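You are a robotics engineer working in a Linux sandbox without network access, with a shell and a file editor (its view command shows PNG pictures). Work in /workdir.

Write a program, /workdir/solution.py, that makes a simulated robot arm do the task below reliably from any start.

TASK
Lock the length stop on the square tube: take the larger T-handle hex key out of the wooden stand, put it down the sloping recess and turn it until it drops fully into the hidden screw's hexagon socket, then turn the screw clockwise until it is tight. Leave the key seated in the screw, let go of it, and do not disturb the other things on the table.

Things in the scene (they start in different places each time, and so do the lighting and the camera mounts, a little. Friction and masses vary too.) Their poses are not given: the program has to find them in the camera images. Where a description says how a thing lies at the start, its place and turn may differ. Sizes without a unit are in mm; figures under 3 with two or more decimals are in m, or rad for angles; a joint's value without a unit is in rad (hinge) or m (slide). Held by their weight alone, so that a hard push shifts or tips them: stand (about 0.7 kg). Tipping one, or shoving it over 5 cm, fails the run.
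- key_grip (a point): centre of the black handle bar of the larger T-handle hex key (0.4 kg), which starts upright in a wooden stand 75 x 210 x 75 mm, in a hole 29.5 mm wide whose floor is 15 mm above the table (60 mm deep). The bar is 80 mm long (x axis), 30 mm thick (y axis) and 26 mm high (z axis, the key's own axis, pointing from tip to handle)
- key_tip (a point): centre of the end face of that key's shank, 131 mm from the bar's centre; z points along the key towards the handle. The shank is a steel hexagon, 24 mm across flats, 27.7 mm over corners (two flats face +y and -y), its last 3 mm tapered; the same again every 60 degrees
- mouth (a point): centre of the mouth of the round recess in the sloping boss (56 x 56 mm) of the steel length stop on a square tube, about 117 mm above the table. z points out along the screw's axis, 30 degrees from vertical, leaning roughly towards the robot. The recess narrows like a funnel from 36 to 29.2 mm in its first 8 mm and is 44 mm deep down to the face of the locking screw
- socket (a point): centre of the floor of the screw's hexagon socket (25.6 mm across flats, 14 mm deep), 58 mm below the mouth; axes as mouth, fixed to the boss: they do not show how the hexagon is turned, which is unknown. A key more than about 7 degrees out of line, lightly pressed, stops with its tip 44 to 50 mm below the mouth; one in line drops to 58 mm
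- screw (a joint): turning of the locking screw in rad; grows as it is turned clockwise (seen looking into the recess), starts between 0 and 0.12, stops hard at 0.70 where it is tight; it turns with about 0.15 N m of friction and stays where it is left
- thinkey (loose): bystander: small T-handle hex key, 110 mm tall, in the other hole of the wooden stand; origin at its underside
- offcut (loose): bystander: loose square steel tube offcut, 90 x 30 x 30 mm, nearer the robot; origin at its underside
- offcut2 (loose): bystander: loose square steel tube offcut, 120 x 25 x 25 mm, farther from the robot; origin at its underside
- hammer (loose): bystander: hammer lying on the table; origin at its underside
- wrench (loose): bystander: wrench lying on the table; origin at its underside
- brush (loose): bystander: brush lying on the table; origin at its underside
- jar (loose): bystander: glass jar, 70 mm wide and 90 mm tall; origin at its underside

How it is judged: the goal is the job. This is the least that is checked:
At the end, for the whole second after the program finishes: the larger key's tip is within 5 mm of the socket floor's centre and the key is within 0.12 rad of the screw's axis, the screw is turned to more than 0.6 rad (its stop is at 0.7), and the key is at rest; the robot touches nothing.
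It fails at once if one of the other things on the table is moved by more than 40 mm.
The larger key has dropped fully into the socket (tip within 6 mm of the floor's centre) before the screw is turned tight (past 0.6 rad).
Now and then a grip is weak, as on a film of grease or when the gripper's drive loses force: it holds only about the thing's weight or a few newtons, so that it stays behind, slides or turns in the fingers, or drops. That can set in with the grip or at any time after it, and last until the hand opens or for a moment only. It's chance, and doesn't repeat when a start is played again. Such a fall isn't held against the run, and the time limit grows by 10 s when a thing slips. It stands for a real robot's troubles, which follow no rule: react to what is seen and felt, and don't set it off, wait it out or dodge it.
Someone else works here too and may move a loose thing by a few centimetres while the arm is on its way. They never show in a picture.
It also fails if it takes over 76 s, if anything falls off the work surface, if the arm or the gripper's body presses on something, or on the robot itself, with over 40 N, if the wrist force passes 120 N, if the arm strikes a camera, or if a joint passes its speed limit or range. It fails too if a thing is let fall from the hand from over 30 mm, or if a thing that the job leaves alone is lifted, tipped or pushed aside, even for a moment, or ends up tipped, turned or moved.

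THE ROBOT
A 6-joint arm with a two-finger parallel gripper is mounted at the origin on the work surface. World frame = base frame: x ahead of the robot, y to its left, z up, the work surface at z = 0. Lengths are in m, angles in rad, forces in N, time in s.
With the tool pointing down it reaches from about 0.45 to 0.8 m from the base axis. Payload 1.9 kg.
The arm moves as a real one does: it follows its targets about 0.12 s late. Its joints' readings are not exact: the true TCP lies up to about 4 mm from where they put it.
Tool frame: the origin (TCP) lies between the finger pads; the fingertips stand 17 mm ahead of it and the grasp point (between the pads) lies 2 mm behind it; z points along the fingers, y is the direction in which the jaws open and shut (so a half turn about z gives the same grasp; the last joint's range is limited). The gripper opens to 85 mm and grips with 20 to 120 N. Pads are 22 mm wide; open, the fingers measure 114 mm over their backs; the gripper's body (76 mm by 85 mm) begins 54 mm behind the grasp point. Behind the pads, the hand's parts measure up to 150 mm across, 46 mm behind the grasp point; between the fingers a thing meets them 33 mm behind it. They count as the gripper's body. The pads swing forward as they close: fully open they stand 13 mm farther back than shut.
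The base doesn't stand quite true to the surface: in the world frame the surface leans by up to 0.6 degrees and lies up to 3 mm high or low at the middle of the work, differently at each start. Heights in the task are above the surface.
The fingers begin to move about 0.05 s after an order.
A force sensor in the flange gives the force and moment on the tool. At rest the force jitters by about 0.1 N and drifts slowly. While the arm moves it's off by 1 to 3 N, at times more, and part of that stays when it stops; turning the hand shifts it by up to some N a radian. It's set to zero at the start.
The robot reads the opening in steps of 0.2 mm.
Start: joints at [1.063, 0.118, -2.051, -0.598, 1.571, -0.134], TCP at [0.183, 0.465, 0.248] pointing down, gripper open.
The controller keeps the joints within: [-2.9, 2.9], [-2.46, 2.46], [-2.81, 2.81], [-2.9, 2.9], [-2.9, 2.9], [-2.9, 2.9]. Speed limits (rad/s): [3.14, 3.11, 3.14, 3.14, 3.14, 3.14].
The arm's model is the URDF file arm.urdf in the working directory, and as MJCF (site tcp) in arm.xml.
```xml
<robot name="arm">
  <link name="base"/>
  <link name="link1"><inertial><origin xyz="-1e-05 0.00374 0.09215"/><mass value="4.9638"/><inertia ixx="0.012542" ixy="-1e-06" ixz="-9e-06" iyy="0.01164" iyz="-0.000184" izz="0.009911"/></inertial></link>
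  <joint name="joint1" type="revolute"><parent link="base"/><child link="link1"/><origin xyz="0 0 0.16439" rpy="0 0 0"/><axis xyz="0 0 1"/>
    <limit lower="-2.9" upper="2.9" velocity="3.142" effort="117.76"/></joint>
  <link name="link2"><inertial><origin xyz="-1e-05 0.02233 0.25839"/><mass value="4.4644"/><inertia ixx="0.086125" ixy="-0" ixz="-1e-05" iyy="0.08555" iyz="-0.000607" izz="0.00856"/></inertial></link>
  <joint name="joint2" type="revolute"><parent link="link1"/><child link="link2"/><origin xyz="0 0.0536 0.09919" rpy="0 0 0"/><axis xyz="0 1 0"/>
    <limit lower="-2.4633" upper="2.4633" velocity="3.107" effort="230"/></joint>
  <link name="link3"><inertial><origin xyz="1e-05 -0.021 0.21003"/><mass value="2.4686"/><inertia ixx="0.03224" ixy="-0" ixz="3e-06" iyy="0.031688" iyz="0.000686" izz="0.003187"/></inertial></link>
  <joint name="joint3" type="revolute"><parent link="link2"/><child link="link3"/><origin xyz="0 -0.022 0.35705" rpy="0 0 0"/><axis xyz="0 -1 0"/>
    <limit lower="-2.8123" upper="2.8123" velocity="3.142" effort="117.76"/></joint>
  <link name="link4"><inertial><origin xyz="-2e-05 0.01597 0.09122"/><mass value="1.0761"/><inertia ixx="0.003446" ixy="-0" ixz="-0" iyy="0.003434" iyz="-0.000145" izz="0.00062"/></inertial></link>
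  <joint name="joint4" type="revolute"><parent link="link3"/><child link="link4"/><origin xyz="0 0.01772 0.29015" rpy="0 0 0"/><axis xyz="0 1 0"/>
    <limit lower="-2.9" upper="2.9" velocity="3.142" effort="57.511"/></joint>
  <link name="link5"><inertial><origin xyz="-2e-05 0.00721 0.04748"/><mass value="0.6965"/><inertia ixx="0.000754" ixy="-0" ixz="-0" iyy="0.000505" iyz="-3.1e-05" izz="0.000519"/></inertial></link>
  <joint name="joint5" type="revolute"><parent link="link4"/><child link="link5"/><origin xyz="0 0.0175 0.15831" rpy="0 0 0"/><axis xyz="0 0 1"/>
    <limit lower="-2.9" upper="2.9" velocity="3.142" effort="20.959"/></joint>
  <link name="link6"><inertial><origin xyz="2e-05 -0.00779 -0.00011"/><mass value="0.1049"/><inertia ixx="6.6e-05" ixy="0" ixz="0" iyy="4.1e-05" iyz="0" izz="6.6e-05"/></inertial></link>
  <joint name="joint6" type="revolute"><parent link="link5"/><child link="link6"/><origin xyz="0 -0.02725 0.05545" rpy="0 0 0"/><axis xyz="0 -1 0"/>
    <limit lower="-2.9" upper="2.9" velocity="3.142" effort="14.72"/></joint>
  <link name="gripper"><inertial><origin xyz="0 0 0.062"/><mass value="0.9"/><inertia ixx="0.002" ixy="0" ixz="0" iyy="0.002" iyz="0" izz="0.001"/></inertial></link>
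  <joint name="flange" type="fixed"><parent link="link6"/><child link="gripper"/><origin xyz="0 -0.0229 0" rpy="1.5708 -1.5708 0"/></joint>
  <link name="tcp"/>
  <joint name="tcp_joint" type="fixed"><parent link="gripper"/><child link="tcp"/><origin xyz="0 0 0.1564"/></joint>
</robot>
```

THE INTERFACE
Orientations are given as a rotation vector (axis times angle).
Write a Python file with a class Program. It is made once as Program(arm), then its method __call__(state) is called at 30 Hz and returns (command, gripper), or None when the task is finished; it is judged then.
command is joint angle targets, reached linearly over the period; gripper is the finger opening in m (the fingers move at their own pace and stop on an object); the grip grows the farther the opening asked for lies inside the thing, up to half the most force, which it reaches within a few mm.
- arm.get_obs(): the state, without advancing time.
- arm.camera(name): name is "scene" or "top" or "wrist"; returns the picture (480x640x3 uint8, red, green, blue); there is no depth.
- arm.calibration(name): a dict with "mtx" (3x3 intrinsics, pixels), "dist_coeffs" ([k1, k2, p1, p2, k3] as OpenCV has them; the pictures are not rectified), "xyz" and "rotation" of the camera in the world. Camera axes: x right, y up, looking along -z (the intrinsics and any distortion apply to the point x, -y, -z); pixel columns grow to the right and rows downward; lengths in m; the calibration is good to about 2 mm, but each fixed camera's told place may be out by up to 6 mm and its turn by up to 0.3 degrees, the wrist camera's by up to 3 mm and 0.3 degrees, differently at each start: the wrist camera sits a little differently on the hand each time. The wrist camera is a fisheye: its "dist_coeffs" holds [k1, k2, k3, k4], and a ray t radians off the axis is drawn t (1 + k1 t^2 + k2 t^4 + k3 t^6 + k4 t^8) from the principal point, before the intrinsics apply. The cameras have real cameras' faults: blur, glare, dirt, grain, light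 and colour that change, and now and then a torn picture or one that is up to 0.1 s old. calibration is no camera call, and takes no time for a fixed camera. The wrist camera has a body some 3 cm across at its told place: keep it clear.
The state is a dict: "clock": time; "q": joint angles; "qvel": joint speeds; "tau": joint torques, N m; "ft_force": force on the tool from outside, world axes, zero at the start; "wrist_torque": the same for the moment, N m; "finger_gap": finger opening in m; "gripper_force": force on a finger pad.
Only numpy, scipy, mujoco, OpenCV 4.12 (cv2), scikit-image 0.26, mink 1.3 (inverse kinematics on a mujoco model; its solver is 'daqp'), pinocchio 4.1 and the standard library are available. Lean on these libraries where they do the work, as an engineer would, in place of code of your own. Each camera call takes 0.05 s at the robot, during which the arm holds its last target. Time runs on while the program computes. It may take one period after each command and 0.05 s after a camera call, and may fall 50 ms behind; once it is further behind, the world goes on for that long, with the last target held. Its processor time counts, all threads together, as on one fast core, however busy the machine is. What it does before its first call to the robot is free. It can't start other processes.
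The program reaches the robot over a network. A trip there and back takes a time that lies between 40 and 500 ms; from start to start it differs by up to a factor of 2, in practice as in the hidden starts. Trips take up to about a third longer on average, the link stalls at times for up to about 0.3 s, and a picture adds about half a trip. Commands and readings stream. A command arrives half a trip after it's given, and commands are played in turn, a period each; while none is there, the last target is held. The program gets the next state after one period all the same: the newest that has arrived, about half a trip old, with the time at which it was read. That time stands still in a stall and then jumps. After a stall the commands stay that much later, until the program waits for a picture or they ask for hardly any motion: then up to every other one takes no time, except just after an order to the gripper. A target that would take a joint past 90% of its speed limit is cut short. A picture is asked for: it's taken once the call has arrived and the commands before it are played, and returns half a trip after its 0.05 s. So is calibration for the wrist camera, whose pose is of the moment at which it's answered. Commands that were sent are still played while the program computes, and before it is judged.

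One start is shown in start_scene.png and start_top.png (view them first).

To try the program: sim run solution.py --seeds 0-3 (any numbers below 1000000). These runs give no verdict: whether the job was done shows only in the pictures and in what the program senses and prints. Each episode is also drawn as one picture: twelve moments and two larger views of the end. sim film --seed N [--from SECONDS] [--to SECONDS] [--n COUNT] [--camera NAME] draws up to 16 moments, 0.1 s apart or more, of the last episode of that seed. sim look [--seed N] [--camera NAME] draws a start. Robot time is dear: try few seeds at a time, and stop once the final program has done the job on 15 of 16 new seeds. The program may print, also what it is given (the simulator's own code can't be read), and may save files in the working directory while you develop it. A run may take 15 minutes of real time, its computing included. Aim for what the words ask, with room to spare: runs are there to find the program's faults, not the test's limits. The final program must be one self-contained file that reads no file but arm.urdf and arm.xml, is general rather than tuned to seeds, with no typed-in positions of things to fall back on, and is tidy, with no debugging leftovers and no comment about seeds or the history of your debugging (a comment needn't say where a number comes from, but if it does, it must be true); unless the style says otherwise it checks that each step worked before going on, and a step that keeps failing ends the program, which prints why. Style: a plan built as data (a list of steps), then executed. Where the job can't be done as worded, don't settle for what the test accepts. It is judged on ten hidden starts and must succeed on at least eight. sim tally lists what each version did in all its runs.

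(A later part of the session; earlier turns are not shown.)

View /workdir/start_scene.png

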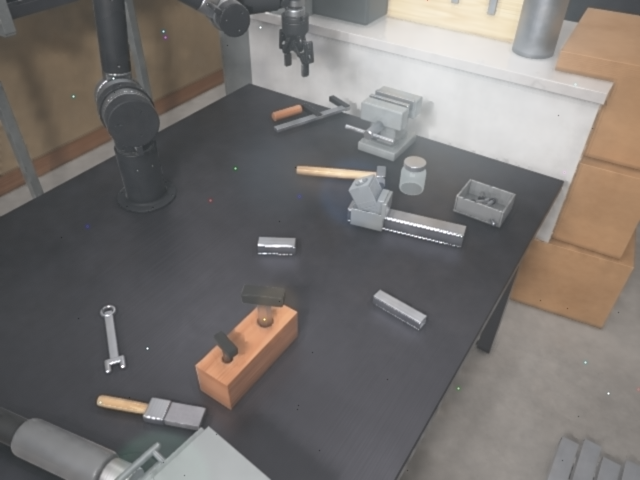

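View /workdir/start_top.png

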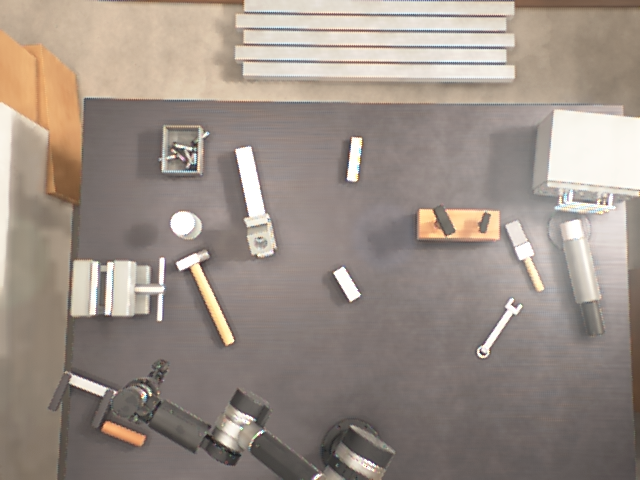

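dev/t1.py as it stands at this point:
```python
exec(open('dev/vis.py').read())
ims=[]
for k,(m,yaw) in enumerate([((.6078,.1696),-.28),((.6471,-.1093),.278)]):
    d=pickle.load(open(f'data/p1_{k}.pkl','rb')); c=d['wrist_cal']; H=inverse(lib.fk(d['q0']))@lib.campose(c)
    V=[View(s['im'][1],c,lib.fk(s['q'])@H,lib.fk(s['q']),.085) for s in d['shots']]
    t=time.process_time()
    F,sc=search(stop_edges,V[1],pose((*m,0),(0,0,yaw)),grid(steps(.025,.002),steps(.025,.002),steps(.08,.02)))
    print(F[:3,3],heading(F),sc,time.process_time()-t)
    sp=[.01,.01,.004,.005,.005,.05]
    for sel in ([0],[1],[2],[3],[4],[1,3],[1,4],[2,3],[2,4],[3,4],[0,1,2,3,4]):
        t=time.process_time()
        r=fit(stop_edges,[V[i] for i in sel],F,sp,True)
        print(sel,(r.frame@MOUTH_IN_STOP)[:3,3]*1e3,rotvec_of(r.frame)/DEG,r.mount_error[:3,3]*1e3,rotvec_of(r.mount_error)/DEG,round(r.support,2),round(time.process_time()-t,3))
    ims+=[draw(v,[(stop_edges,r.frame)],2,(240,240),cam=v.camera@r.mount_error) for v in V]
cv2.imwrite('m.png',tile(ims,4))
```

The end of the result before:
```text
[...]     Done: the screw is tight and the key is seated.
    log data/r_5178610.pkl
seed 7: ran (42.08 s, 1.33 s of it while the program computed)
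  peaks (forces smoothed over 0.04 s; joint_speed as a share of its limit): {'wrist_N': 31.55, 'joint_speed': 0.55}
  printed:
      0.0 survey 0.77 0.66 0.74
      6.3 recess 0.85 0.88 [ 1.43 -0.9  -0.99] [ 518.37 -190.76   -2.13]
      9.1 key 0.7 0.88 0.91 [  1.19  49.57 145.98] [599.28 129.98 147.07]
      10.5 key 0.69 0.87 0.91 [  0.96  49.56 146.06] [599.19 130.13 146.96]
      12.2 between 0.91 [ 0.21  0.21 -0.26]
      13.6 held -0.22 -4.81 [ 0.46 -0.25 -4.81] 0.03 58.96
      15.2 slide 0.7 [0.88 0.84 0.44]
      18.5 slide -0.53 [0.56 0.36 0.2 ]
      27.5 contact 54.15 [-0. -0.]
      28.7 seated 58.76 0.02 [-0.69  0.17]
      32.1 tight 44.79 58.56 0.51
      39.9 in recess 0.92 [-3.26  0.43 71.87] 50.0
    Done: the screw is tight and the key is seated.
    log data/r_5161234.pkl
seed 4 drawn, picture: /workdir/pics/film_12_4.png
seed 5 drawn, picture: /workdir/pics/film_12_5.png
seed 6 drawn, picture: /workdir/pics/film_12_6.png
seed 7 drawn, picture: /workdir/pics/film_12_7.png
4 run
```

```bash
cd /workdir; python dev/plot.py data/r_5162858.pkl 22 36; cp m.png m3.png; python dev/plot.py data/r_5178610.pkl 7 50; python - <<'E'
import pickle,numpy as np
np.set_printoptions(precision=1,suppress=True,linewidth=200)
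L=pickle.load(open('data/r_5178610.pkl','rb')); t=np.array(L['t'])
for a,b in ((11.9,14.2),(19,21)):
    m=(t>a)&(t<b); print(np.array(L['gf'])[m]); print(np.array(L['gap'])[m]*1e3)
E
```

View /workdir/m3.png

View /workdir/m.png

View /workdir/m2.png

```text
[ 0.   0.   0.   0.   0.   0.   0.   0.   0.   0.   0.   0.   0.   0.  31.4 58.9 58.9 58.9 58.9 18.8 18.8 18.8 18.8 18.8 18.8 18.8 18.8 18.8 18.8  0.   0.   0.   0.   0.   0.   0.   0.   0.   0.
  0.   0.   0.   0.   0.   0.   0.   0.   0.   0.   0.   0.   0.   0.   0.   0.   0.   0. ]
[69.9 69.9 69.9 69.9 69.9 69.9 67.5 63.1 58.2 55.8 55.8 55.8 55.8 41.9 29.6 29.  29.  29.  29.  29.8 29.8 29.8 29.8 29.8 29.8 29.8 29.8 29.8 29.8 31.1 36.8 41.7 46.7 51.7 56.5 61.4 63.8 68.4 69.9
 69.9 69.9 69.9 69.9 69.9 69.9 69.9 69.9 69.9 69.9 69.9 69.9 69.9 69.9 69.9 69.9 69.9 69.9]
[ 0.   0.   0.   0.   0.   0.   0.   0.   0.   0.   0.   0.   0.   0.   0.   0.   0.   0.  59.2 58.9 58.9 58.9 17.5 17.5 17.5 17.5 17.5 17.5 17.5 17.5 17.5 17.5 17.5  0.   0.   0.   0.   0.   0.
  0.   0.   0.   0.   0.   0.   0.   0. ]
[69.9 69.9 69.9 69.9 69.9 69.9 69.9 69.9 68.6 63.1 58.2 53.2 48.2 43.2 38.1 38.1 35.5 30.5 29.2 29.2 29.2 29.2 29.8 29.8 29.8 29.8 29.8 29.8 29.8 29.8 29.8 29.8 29.8 31.1 35.7 40.5 46.7 51.7 56.5
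 59.  63.8 68.4 69.9 69.9 69.9 69.9 69.9]
```

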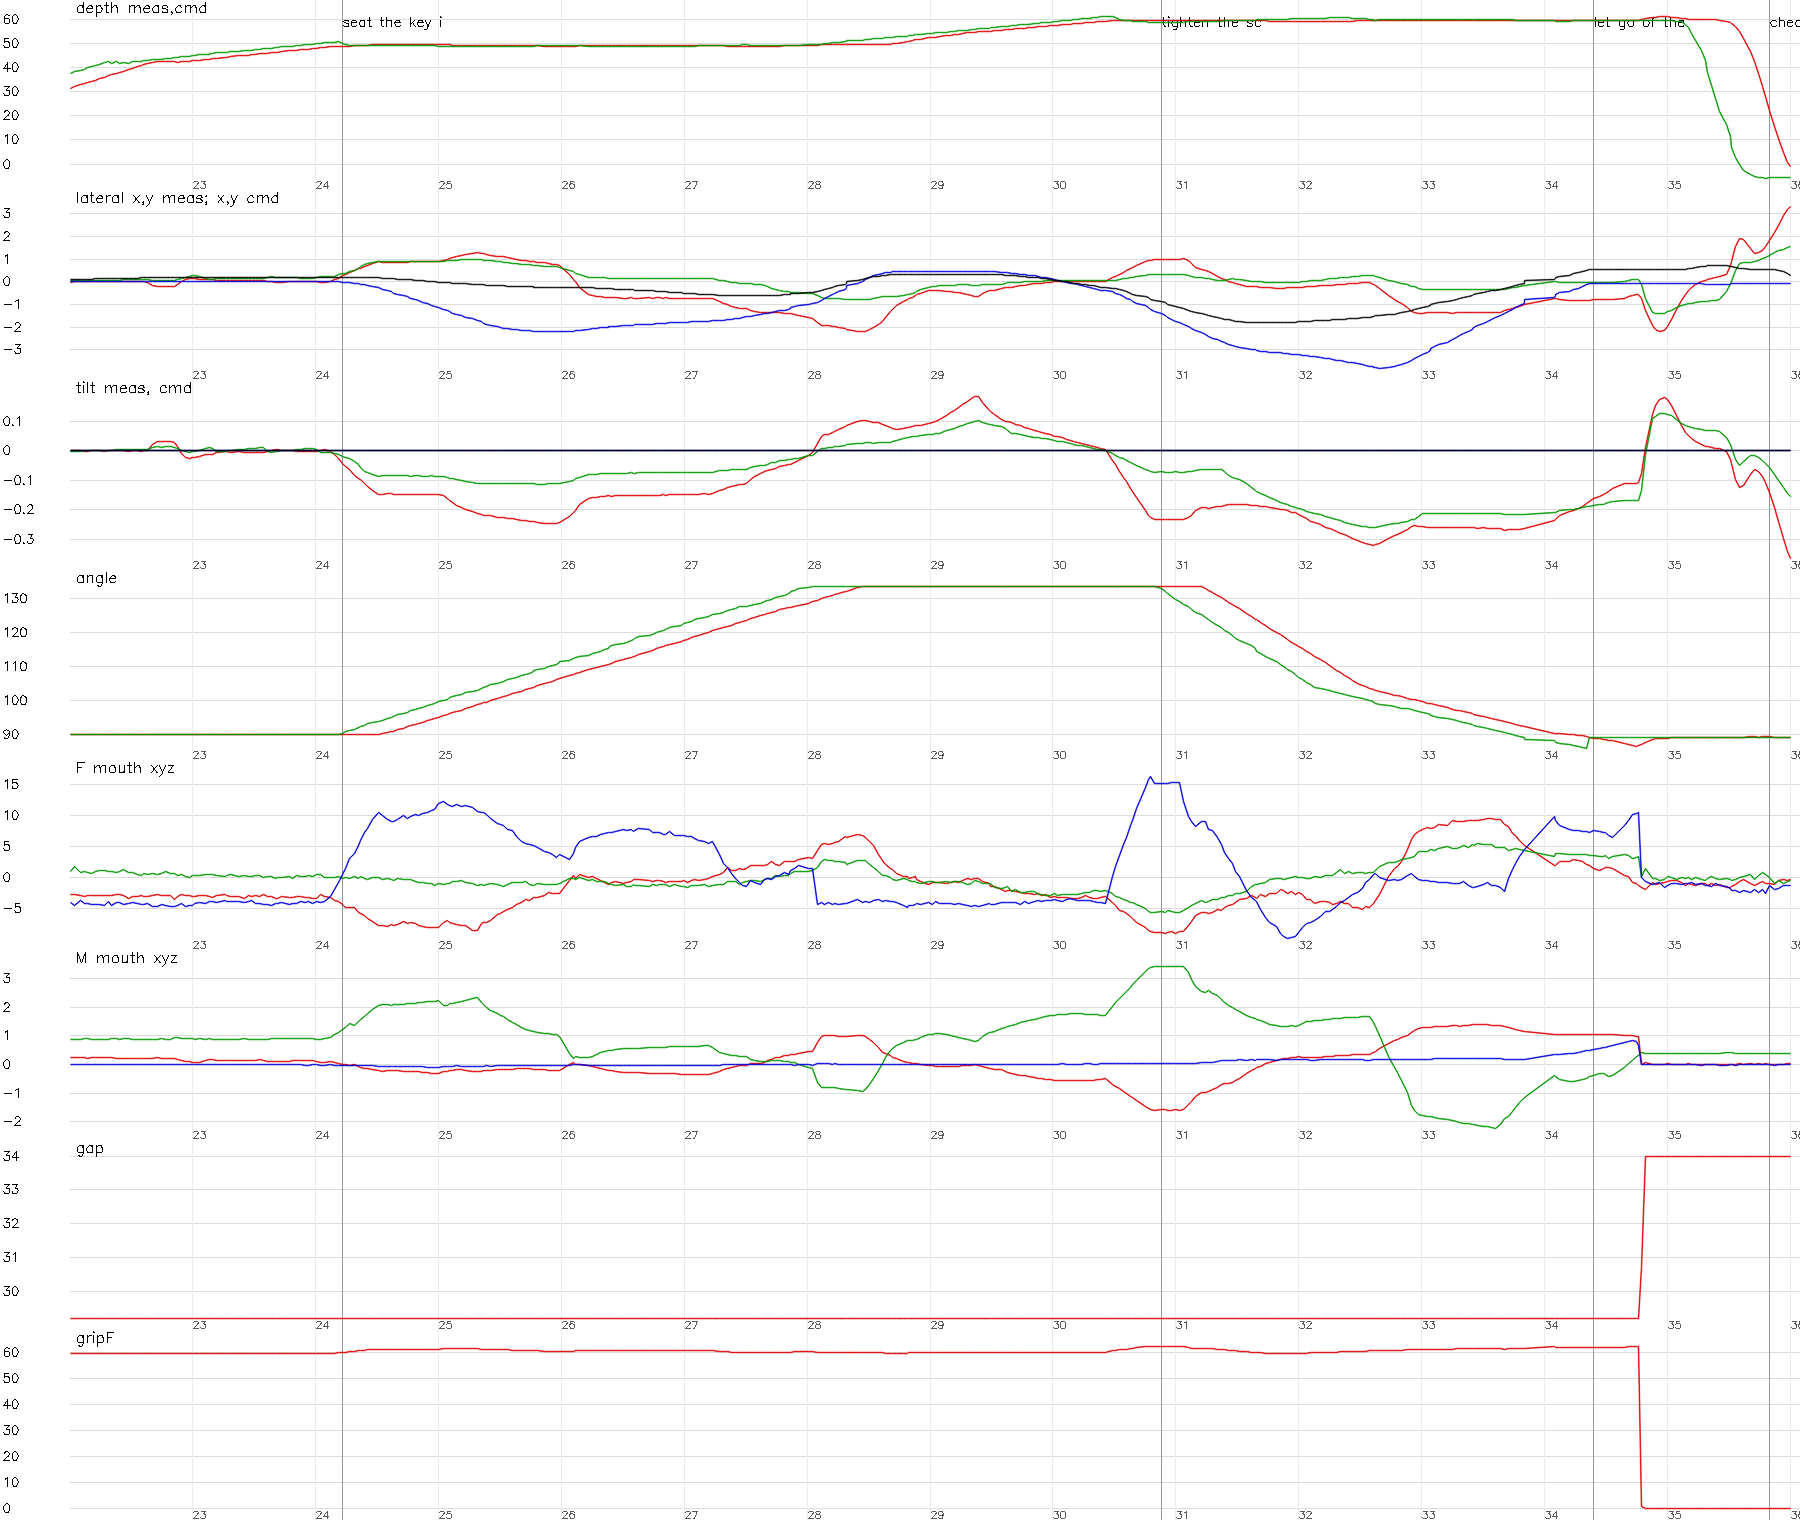

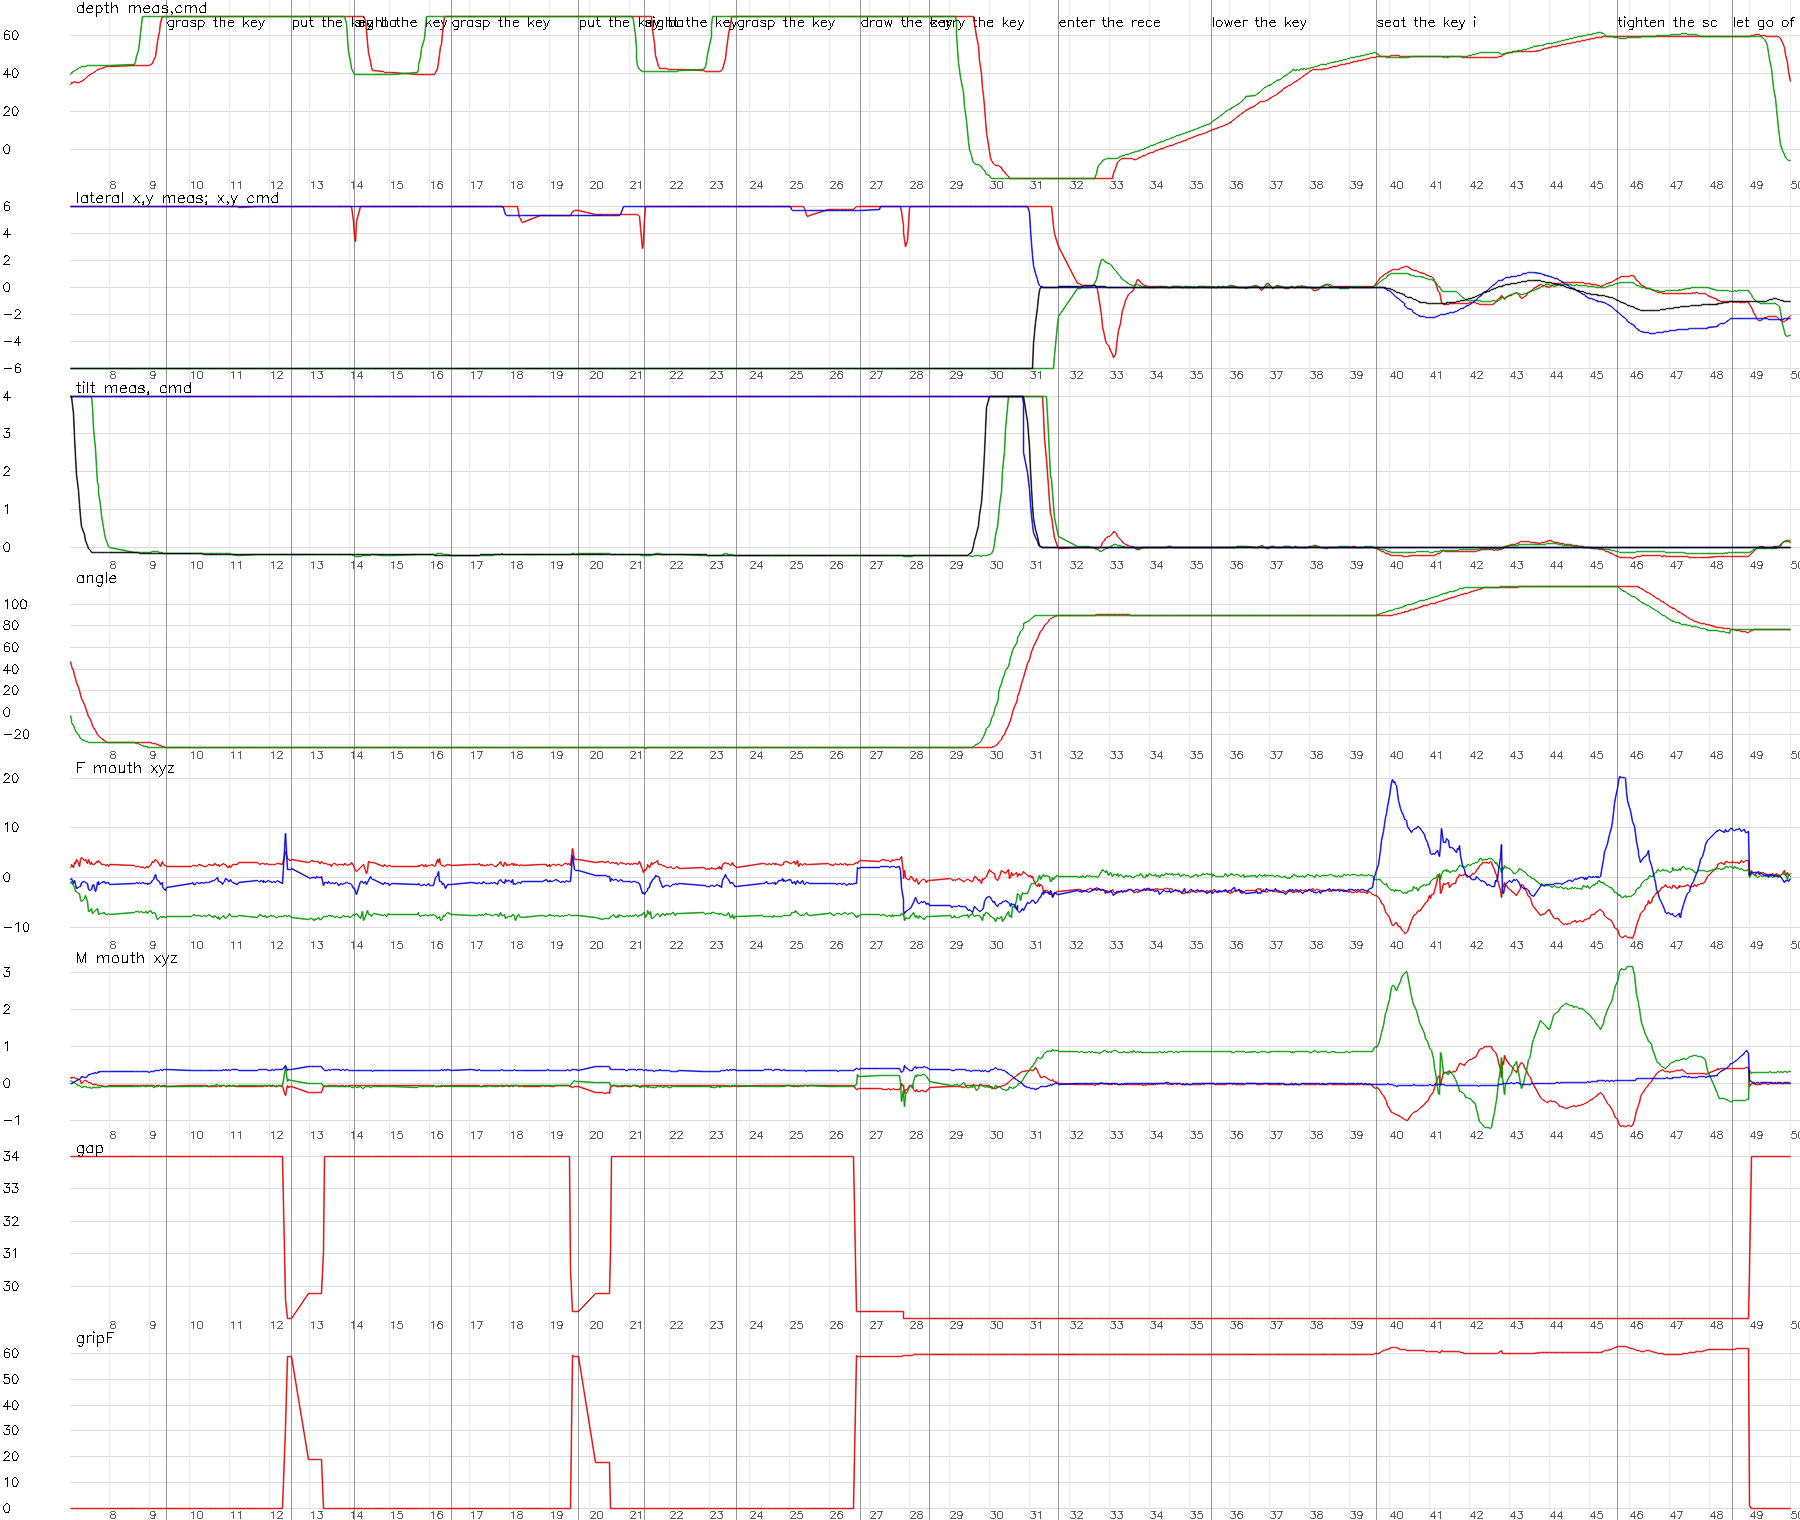

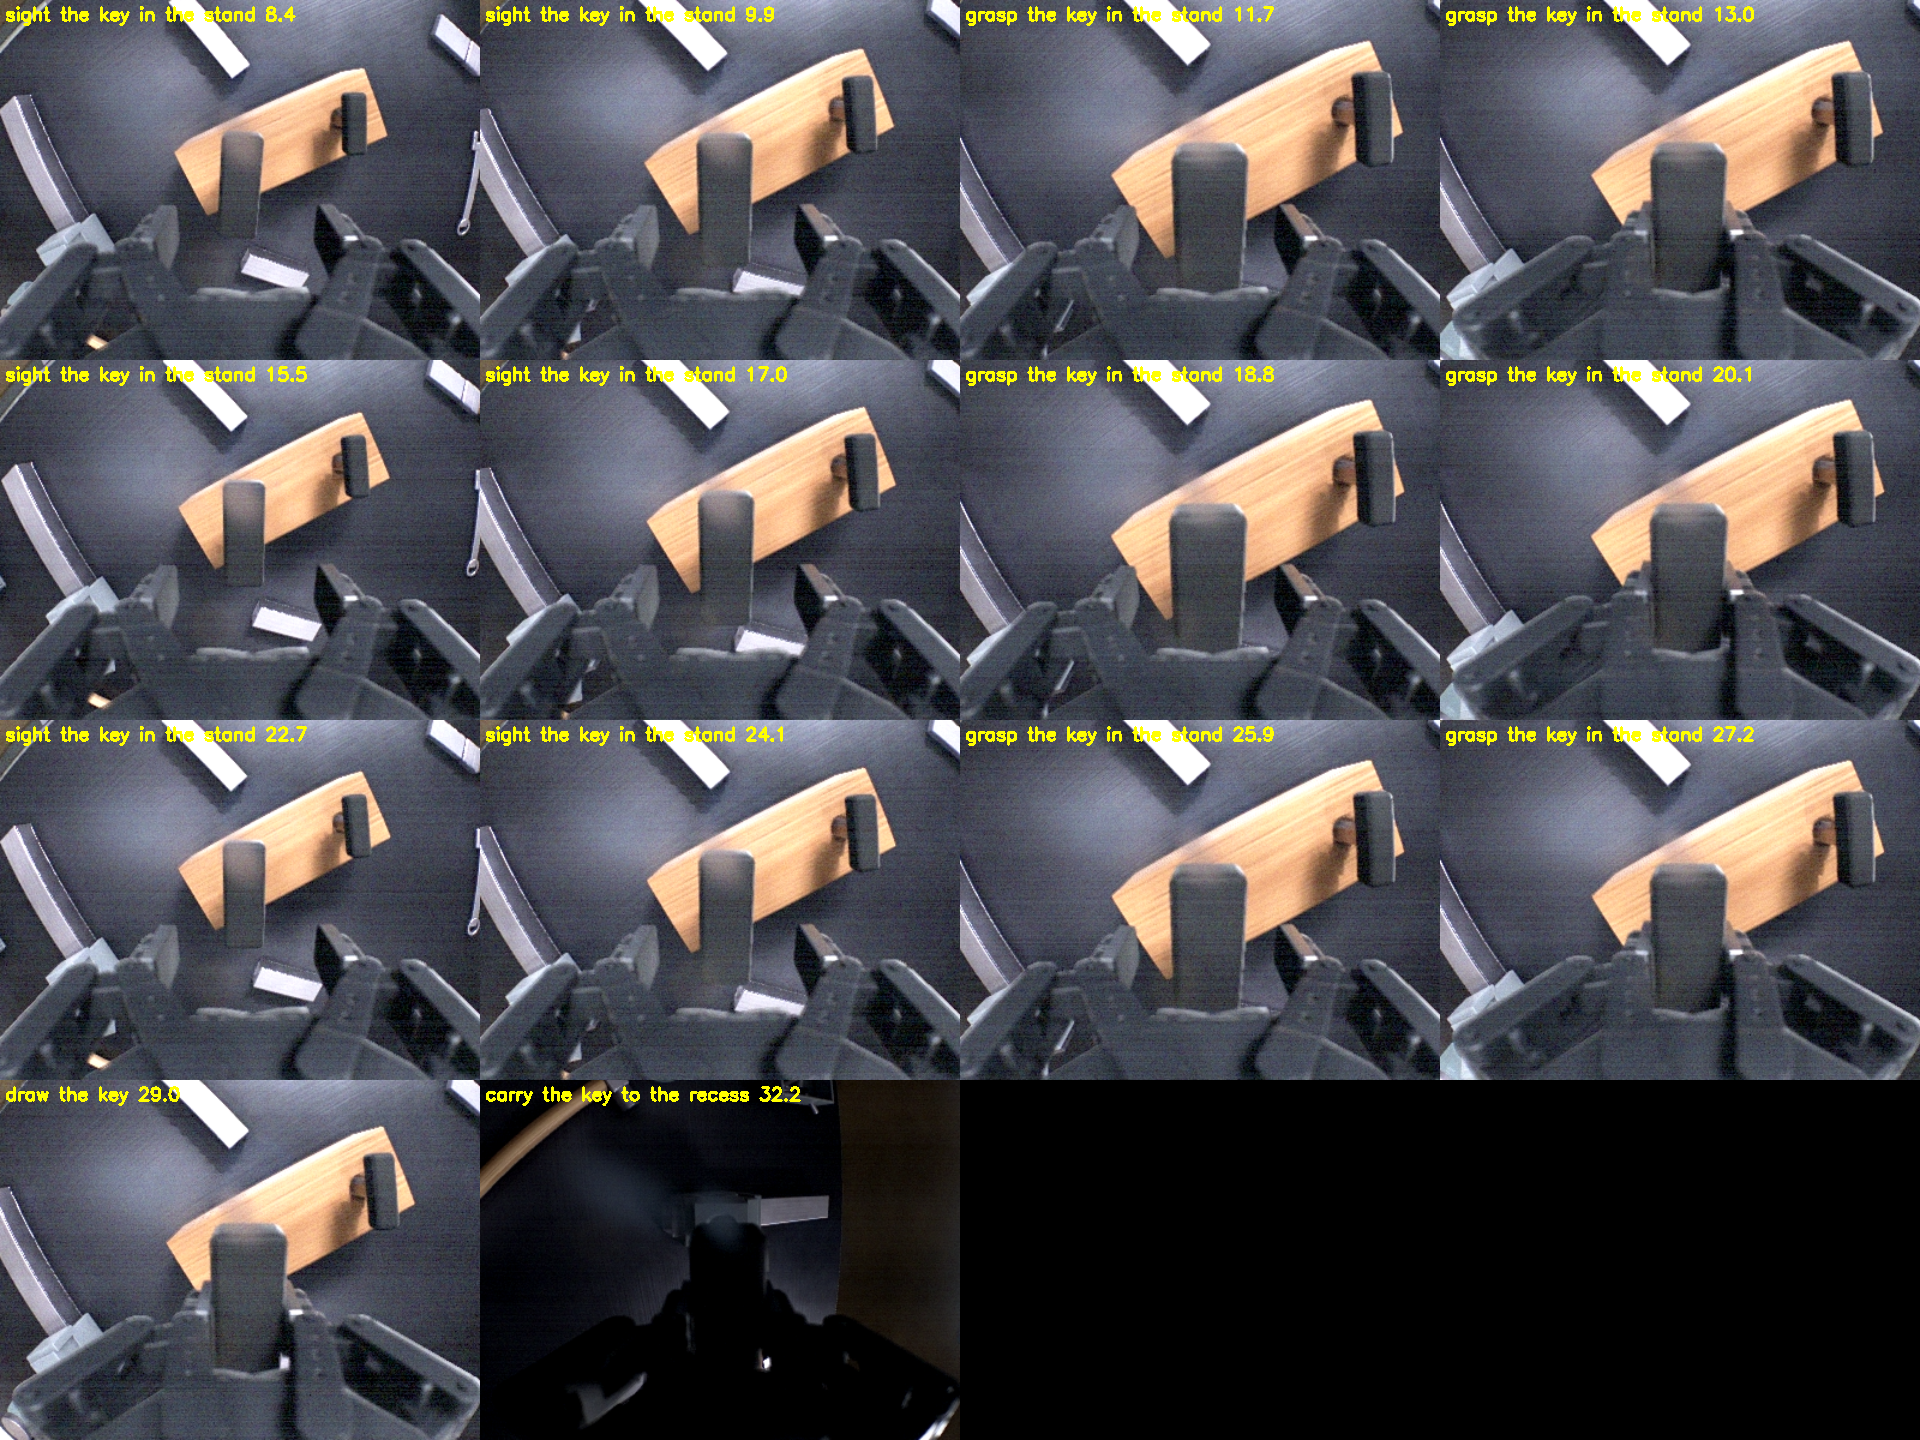

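```bash
cd /workdir; cat > dev/t6.py <<'E'
exec(open('dev/vis.py').read())
import glob
np.set_printoptions(precision=3)
for f in ['4465716','4915380','4973399','5162858','5162686','5178610','5161234']:
    L=pickle.load(open(f'data/r_{f}.pkl','rb')); q=np.array(L['q']); w=np.array(L['w']); m=(np.array(L['gap'])>.055)
    T=np.array([lib.fk(x) for x in q[m]]); R=T[:,:3,:3]; q=q[m]; w=w[m]
    wt=np.c_[np.einsum('nji,nj->ni',R,w[:,:3]),np.einsum('nji,nj->ni',R,w[:,3:])]
    for name,X in (('g+q6',np.c_[np.ones(len(q)),R[:,2,:],q[:,5]]),('g+sc',np.c_[np.ones(len(q)),R[:,2,:],np.sin(q[:,5]),np.cos(q[:,5])]),('g+q456',np.c_[np.ones(len(q)),R[:,2,:],q[:,3:]])):
        c=np.linalg.lstsq(X,wt,rcond=None)[0]; print(f,name,'rms',(wt-X@c).std(0),'last',c[-1], np.ptp(q[:,5]).round(1))
    if f=='5178610':
        for i in range(0,len(q),25): print(q[i,3:],wt[i])
E
python dev/t6.py
```

```text
4465716 g+q6 rms [0.656 0.752 0.583 0.018 0.015 0.009] last [-7.768  9.997  0.486 -0.002 -0.015  0.115] 1.6
4465716 g+sc rms [0.666 0.77  0.576 0.018 0.014 0.009] last [-1.475  1.288  1.604  0.036 -0.089  0.01 ] 1.6
4465716 g+q456 rms [0.63  0.695 0.571 0.017 0.013 0.008] last [-9.102  9.909 -0.72   0.05   0.059  0.142] 1.6
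4915380 g+q6 rms [0.438 0.891 0.534 0.026 0.016 0.007] last [ 1.882  1.367  0.122 -0.046  0.004  0.007] 2.0
4915380 g+sc rms [0.375 0.76  0.533 0.024 0.014 0.006] last [-2.52   2.021  0.189 -0.018 -0.051  0.019] 2.0
4915380 g+q456 rms [0.419 0.852 0.533 0.025 0.015 0.007] last [ 1.619  1.705  0.07  -0.043 -0.007  0.01 ] 2.0
4973399 g+q6 rms [0.572 0.989 0.518 0.028 0.02  0.011] last [-2.136 -3.993  0.279  0.123 -0.061  0.049] 3.3
4973399 g+sc rms [0.499 0.943 0.501 0.026 0.02  0.011] last [ 1.996 -4.009 -0.787  0.124  0.044  0.017] 3.3
4973399 g+q456 rms [0.516 0.987 0.49  0.027 0.019 0.011] last [-1.984 -4.024  0.286  0.124 -0.057  0.048] 3.3
5162858 g+q6 rms [0.494 1.469 0.434 0.042 0.021 0.016] last [ 2.672 -3.878 -1.203  0.134  0.063  0.018] 1.6
5162858 g+sc rms [0.493 1.374 0.437 0.04  0.021 0.015] last [  0.453 -16.283  -0.878   0.4    -0.105   0.175] 1.6
5162858 g+q456 rms [0.491 1.38  0.423 0.041 0.021 0.015] last [ 2.892 -0.81  -0.841  0.073  0.089 -0.021] 1.6
5162686 g+q6 rms [1.182 0.753 0.557 0.044 0.066 0.039] last [ 3.844  1.11  -0.04  -0.069  0.226  0.106] 3.2
5162686 g+sc rms [0.892 0.756 0.544 0.045 0.053 0.032] last [-5.299 -0.922  0.67   0.052 -0.285 -0.157] 3.2
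5162686 g+q456 rms [1.093 0.718 0.506 0.039 0.062 0.033] last [ 4.246  0.938 -0.186 -0.055  0.248  0.125] 3.2
5178610 g+q6 rms [0.7   0.722 0.594 0.031 0.019 0.027] last [ 7.342  8.089  0.097 -0.253  0.216 -0.367] 1.6
5178610 g+sc rms [0.411 0.591 0.579 0.024 0.014 0.014] last [-8.685 -4.835  2.512  0.267 -0.188  0.334] 1.6
5178610 g+q456 rms [0.642 0.718 0.585 0.03  0.019 0.026] last [ 7.671  8.015  0.032 -0.257  0.219 -0.377] 1.6
[-0.598  1.571 -0.134] [ 0.054  0.158  0.111 -0.003  0.002  0.01 ]
[-0.74   1.571 -0.008] [ 0.007  0.167  0.52   0.043 -0.056 -0.019]
[-1.13   1.467  0.402] [ 4.084  4.953 -1.005 -0.162 -0.074 -0.229]
[-1.058  1.446  0.13 ] [ 3.05   4.204 -1.312 -0.096 -0.079 -0.16 ]
[-1.657  1.329 -1.099] [-0.163  0.225  0.384  0.329 -0.017 -0.007]
[-1.67   1.333 -1.122] [ 0.428 -1.533 -1.094  0.355 -0.01   0.025]
[-0.669  1.366 -0.182] [ 2.345  4.105  1.042  0.034  0.083 -0.137]
[-0.516  1.571  0.366] [ 5.137  5.125 -0.065 -0.149  0.152 -0.256]
[-0.68   1.571  0.442] [ 6.005  5.619 -0.102 -0.167  0.166 -0.293]
[-0.736  1.571  0.443] [ 6.289  5.768 -0.725 -0.166  0.157 -0.28 ]
[-0.808  1.572  0.444] [ 6.312  5.589 -0.787 -0.188  0.164 -0.292]
[-0.795  1.572  0.444] [ 6.044  5.492  0.956 -0.164  0.175 -0.283]
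[-0.519  1.572  0.444] [ 5.807  5.079 -0.213 -0.169  0.169 -0.28 ]
[-0.628  1.572  0.446] [ 6.173  5.487  0.136 -0.184  0.168 -0.293]
[-0.725  1.571  0.448] [ 6.444  4.97  -0.624 -0.183  0.163 -0.29 ]
[-0.808  1.571  0.45 ] [ 6.031  5.576 -0.895 -0.188  0.158 -0.277]
[-0.789  1.571  0.45 ] [ 6.284  5.09   1.844 -0.169  0.182 -0.295]
[-0.52   1.571  0.45 ] [ 5.641  5.407  0.262 -0.144  0.167 -0.271]
[-0.639  1.572  0.446] [ 6.399  5.008 -0.684 -0.187  0.155 -0.293]
[-0.697  1.572  0.442] [ 6.42   5.194 -1.181 -0.179  0.151 -0.284]
[-0.804  1.572  0.45 ] [ 6.289  4.971 -0.459 -0.158  0.177 -0.285]
[-1.759  1.338 -0.916] [ 0.538  0.182 -0.155  0.308 -0.066 -0.028]
[-1.611  1.323 -0.887] [ 0.505  1.25  -0.303  0.296 -0.067 -0.034]
[-1.592  1.323 -0.883] [ 0.487  0.434 -0.989  0.29  -0.094 -0.02 ]
5161234 g+q6 rms [0.649 1.161 0.493 0.033 0.02  0.013] last [ 1.53   4.323  0.292 -0.108  0.028  0.055] 3.2
5161234 g+sc rms [0.533 0.952 0.491 0.03  0.017 0.008] last [-4.154 -6.52   0.861  0.187 -0.114 -0.094] 3.2
5161234 g+q456 rms [0.576 1.112 0.479 0.032 0.017 0.012] last [ 1.704  4.55   0.22  -0.112  0.033  0.06 ] 3.2
```

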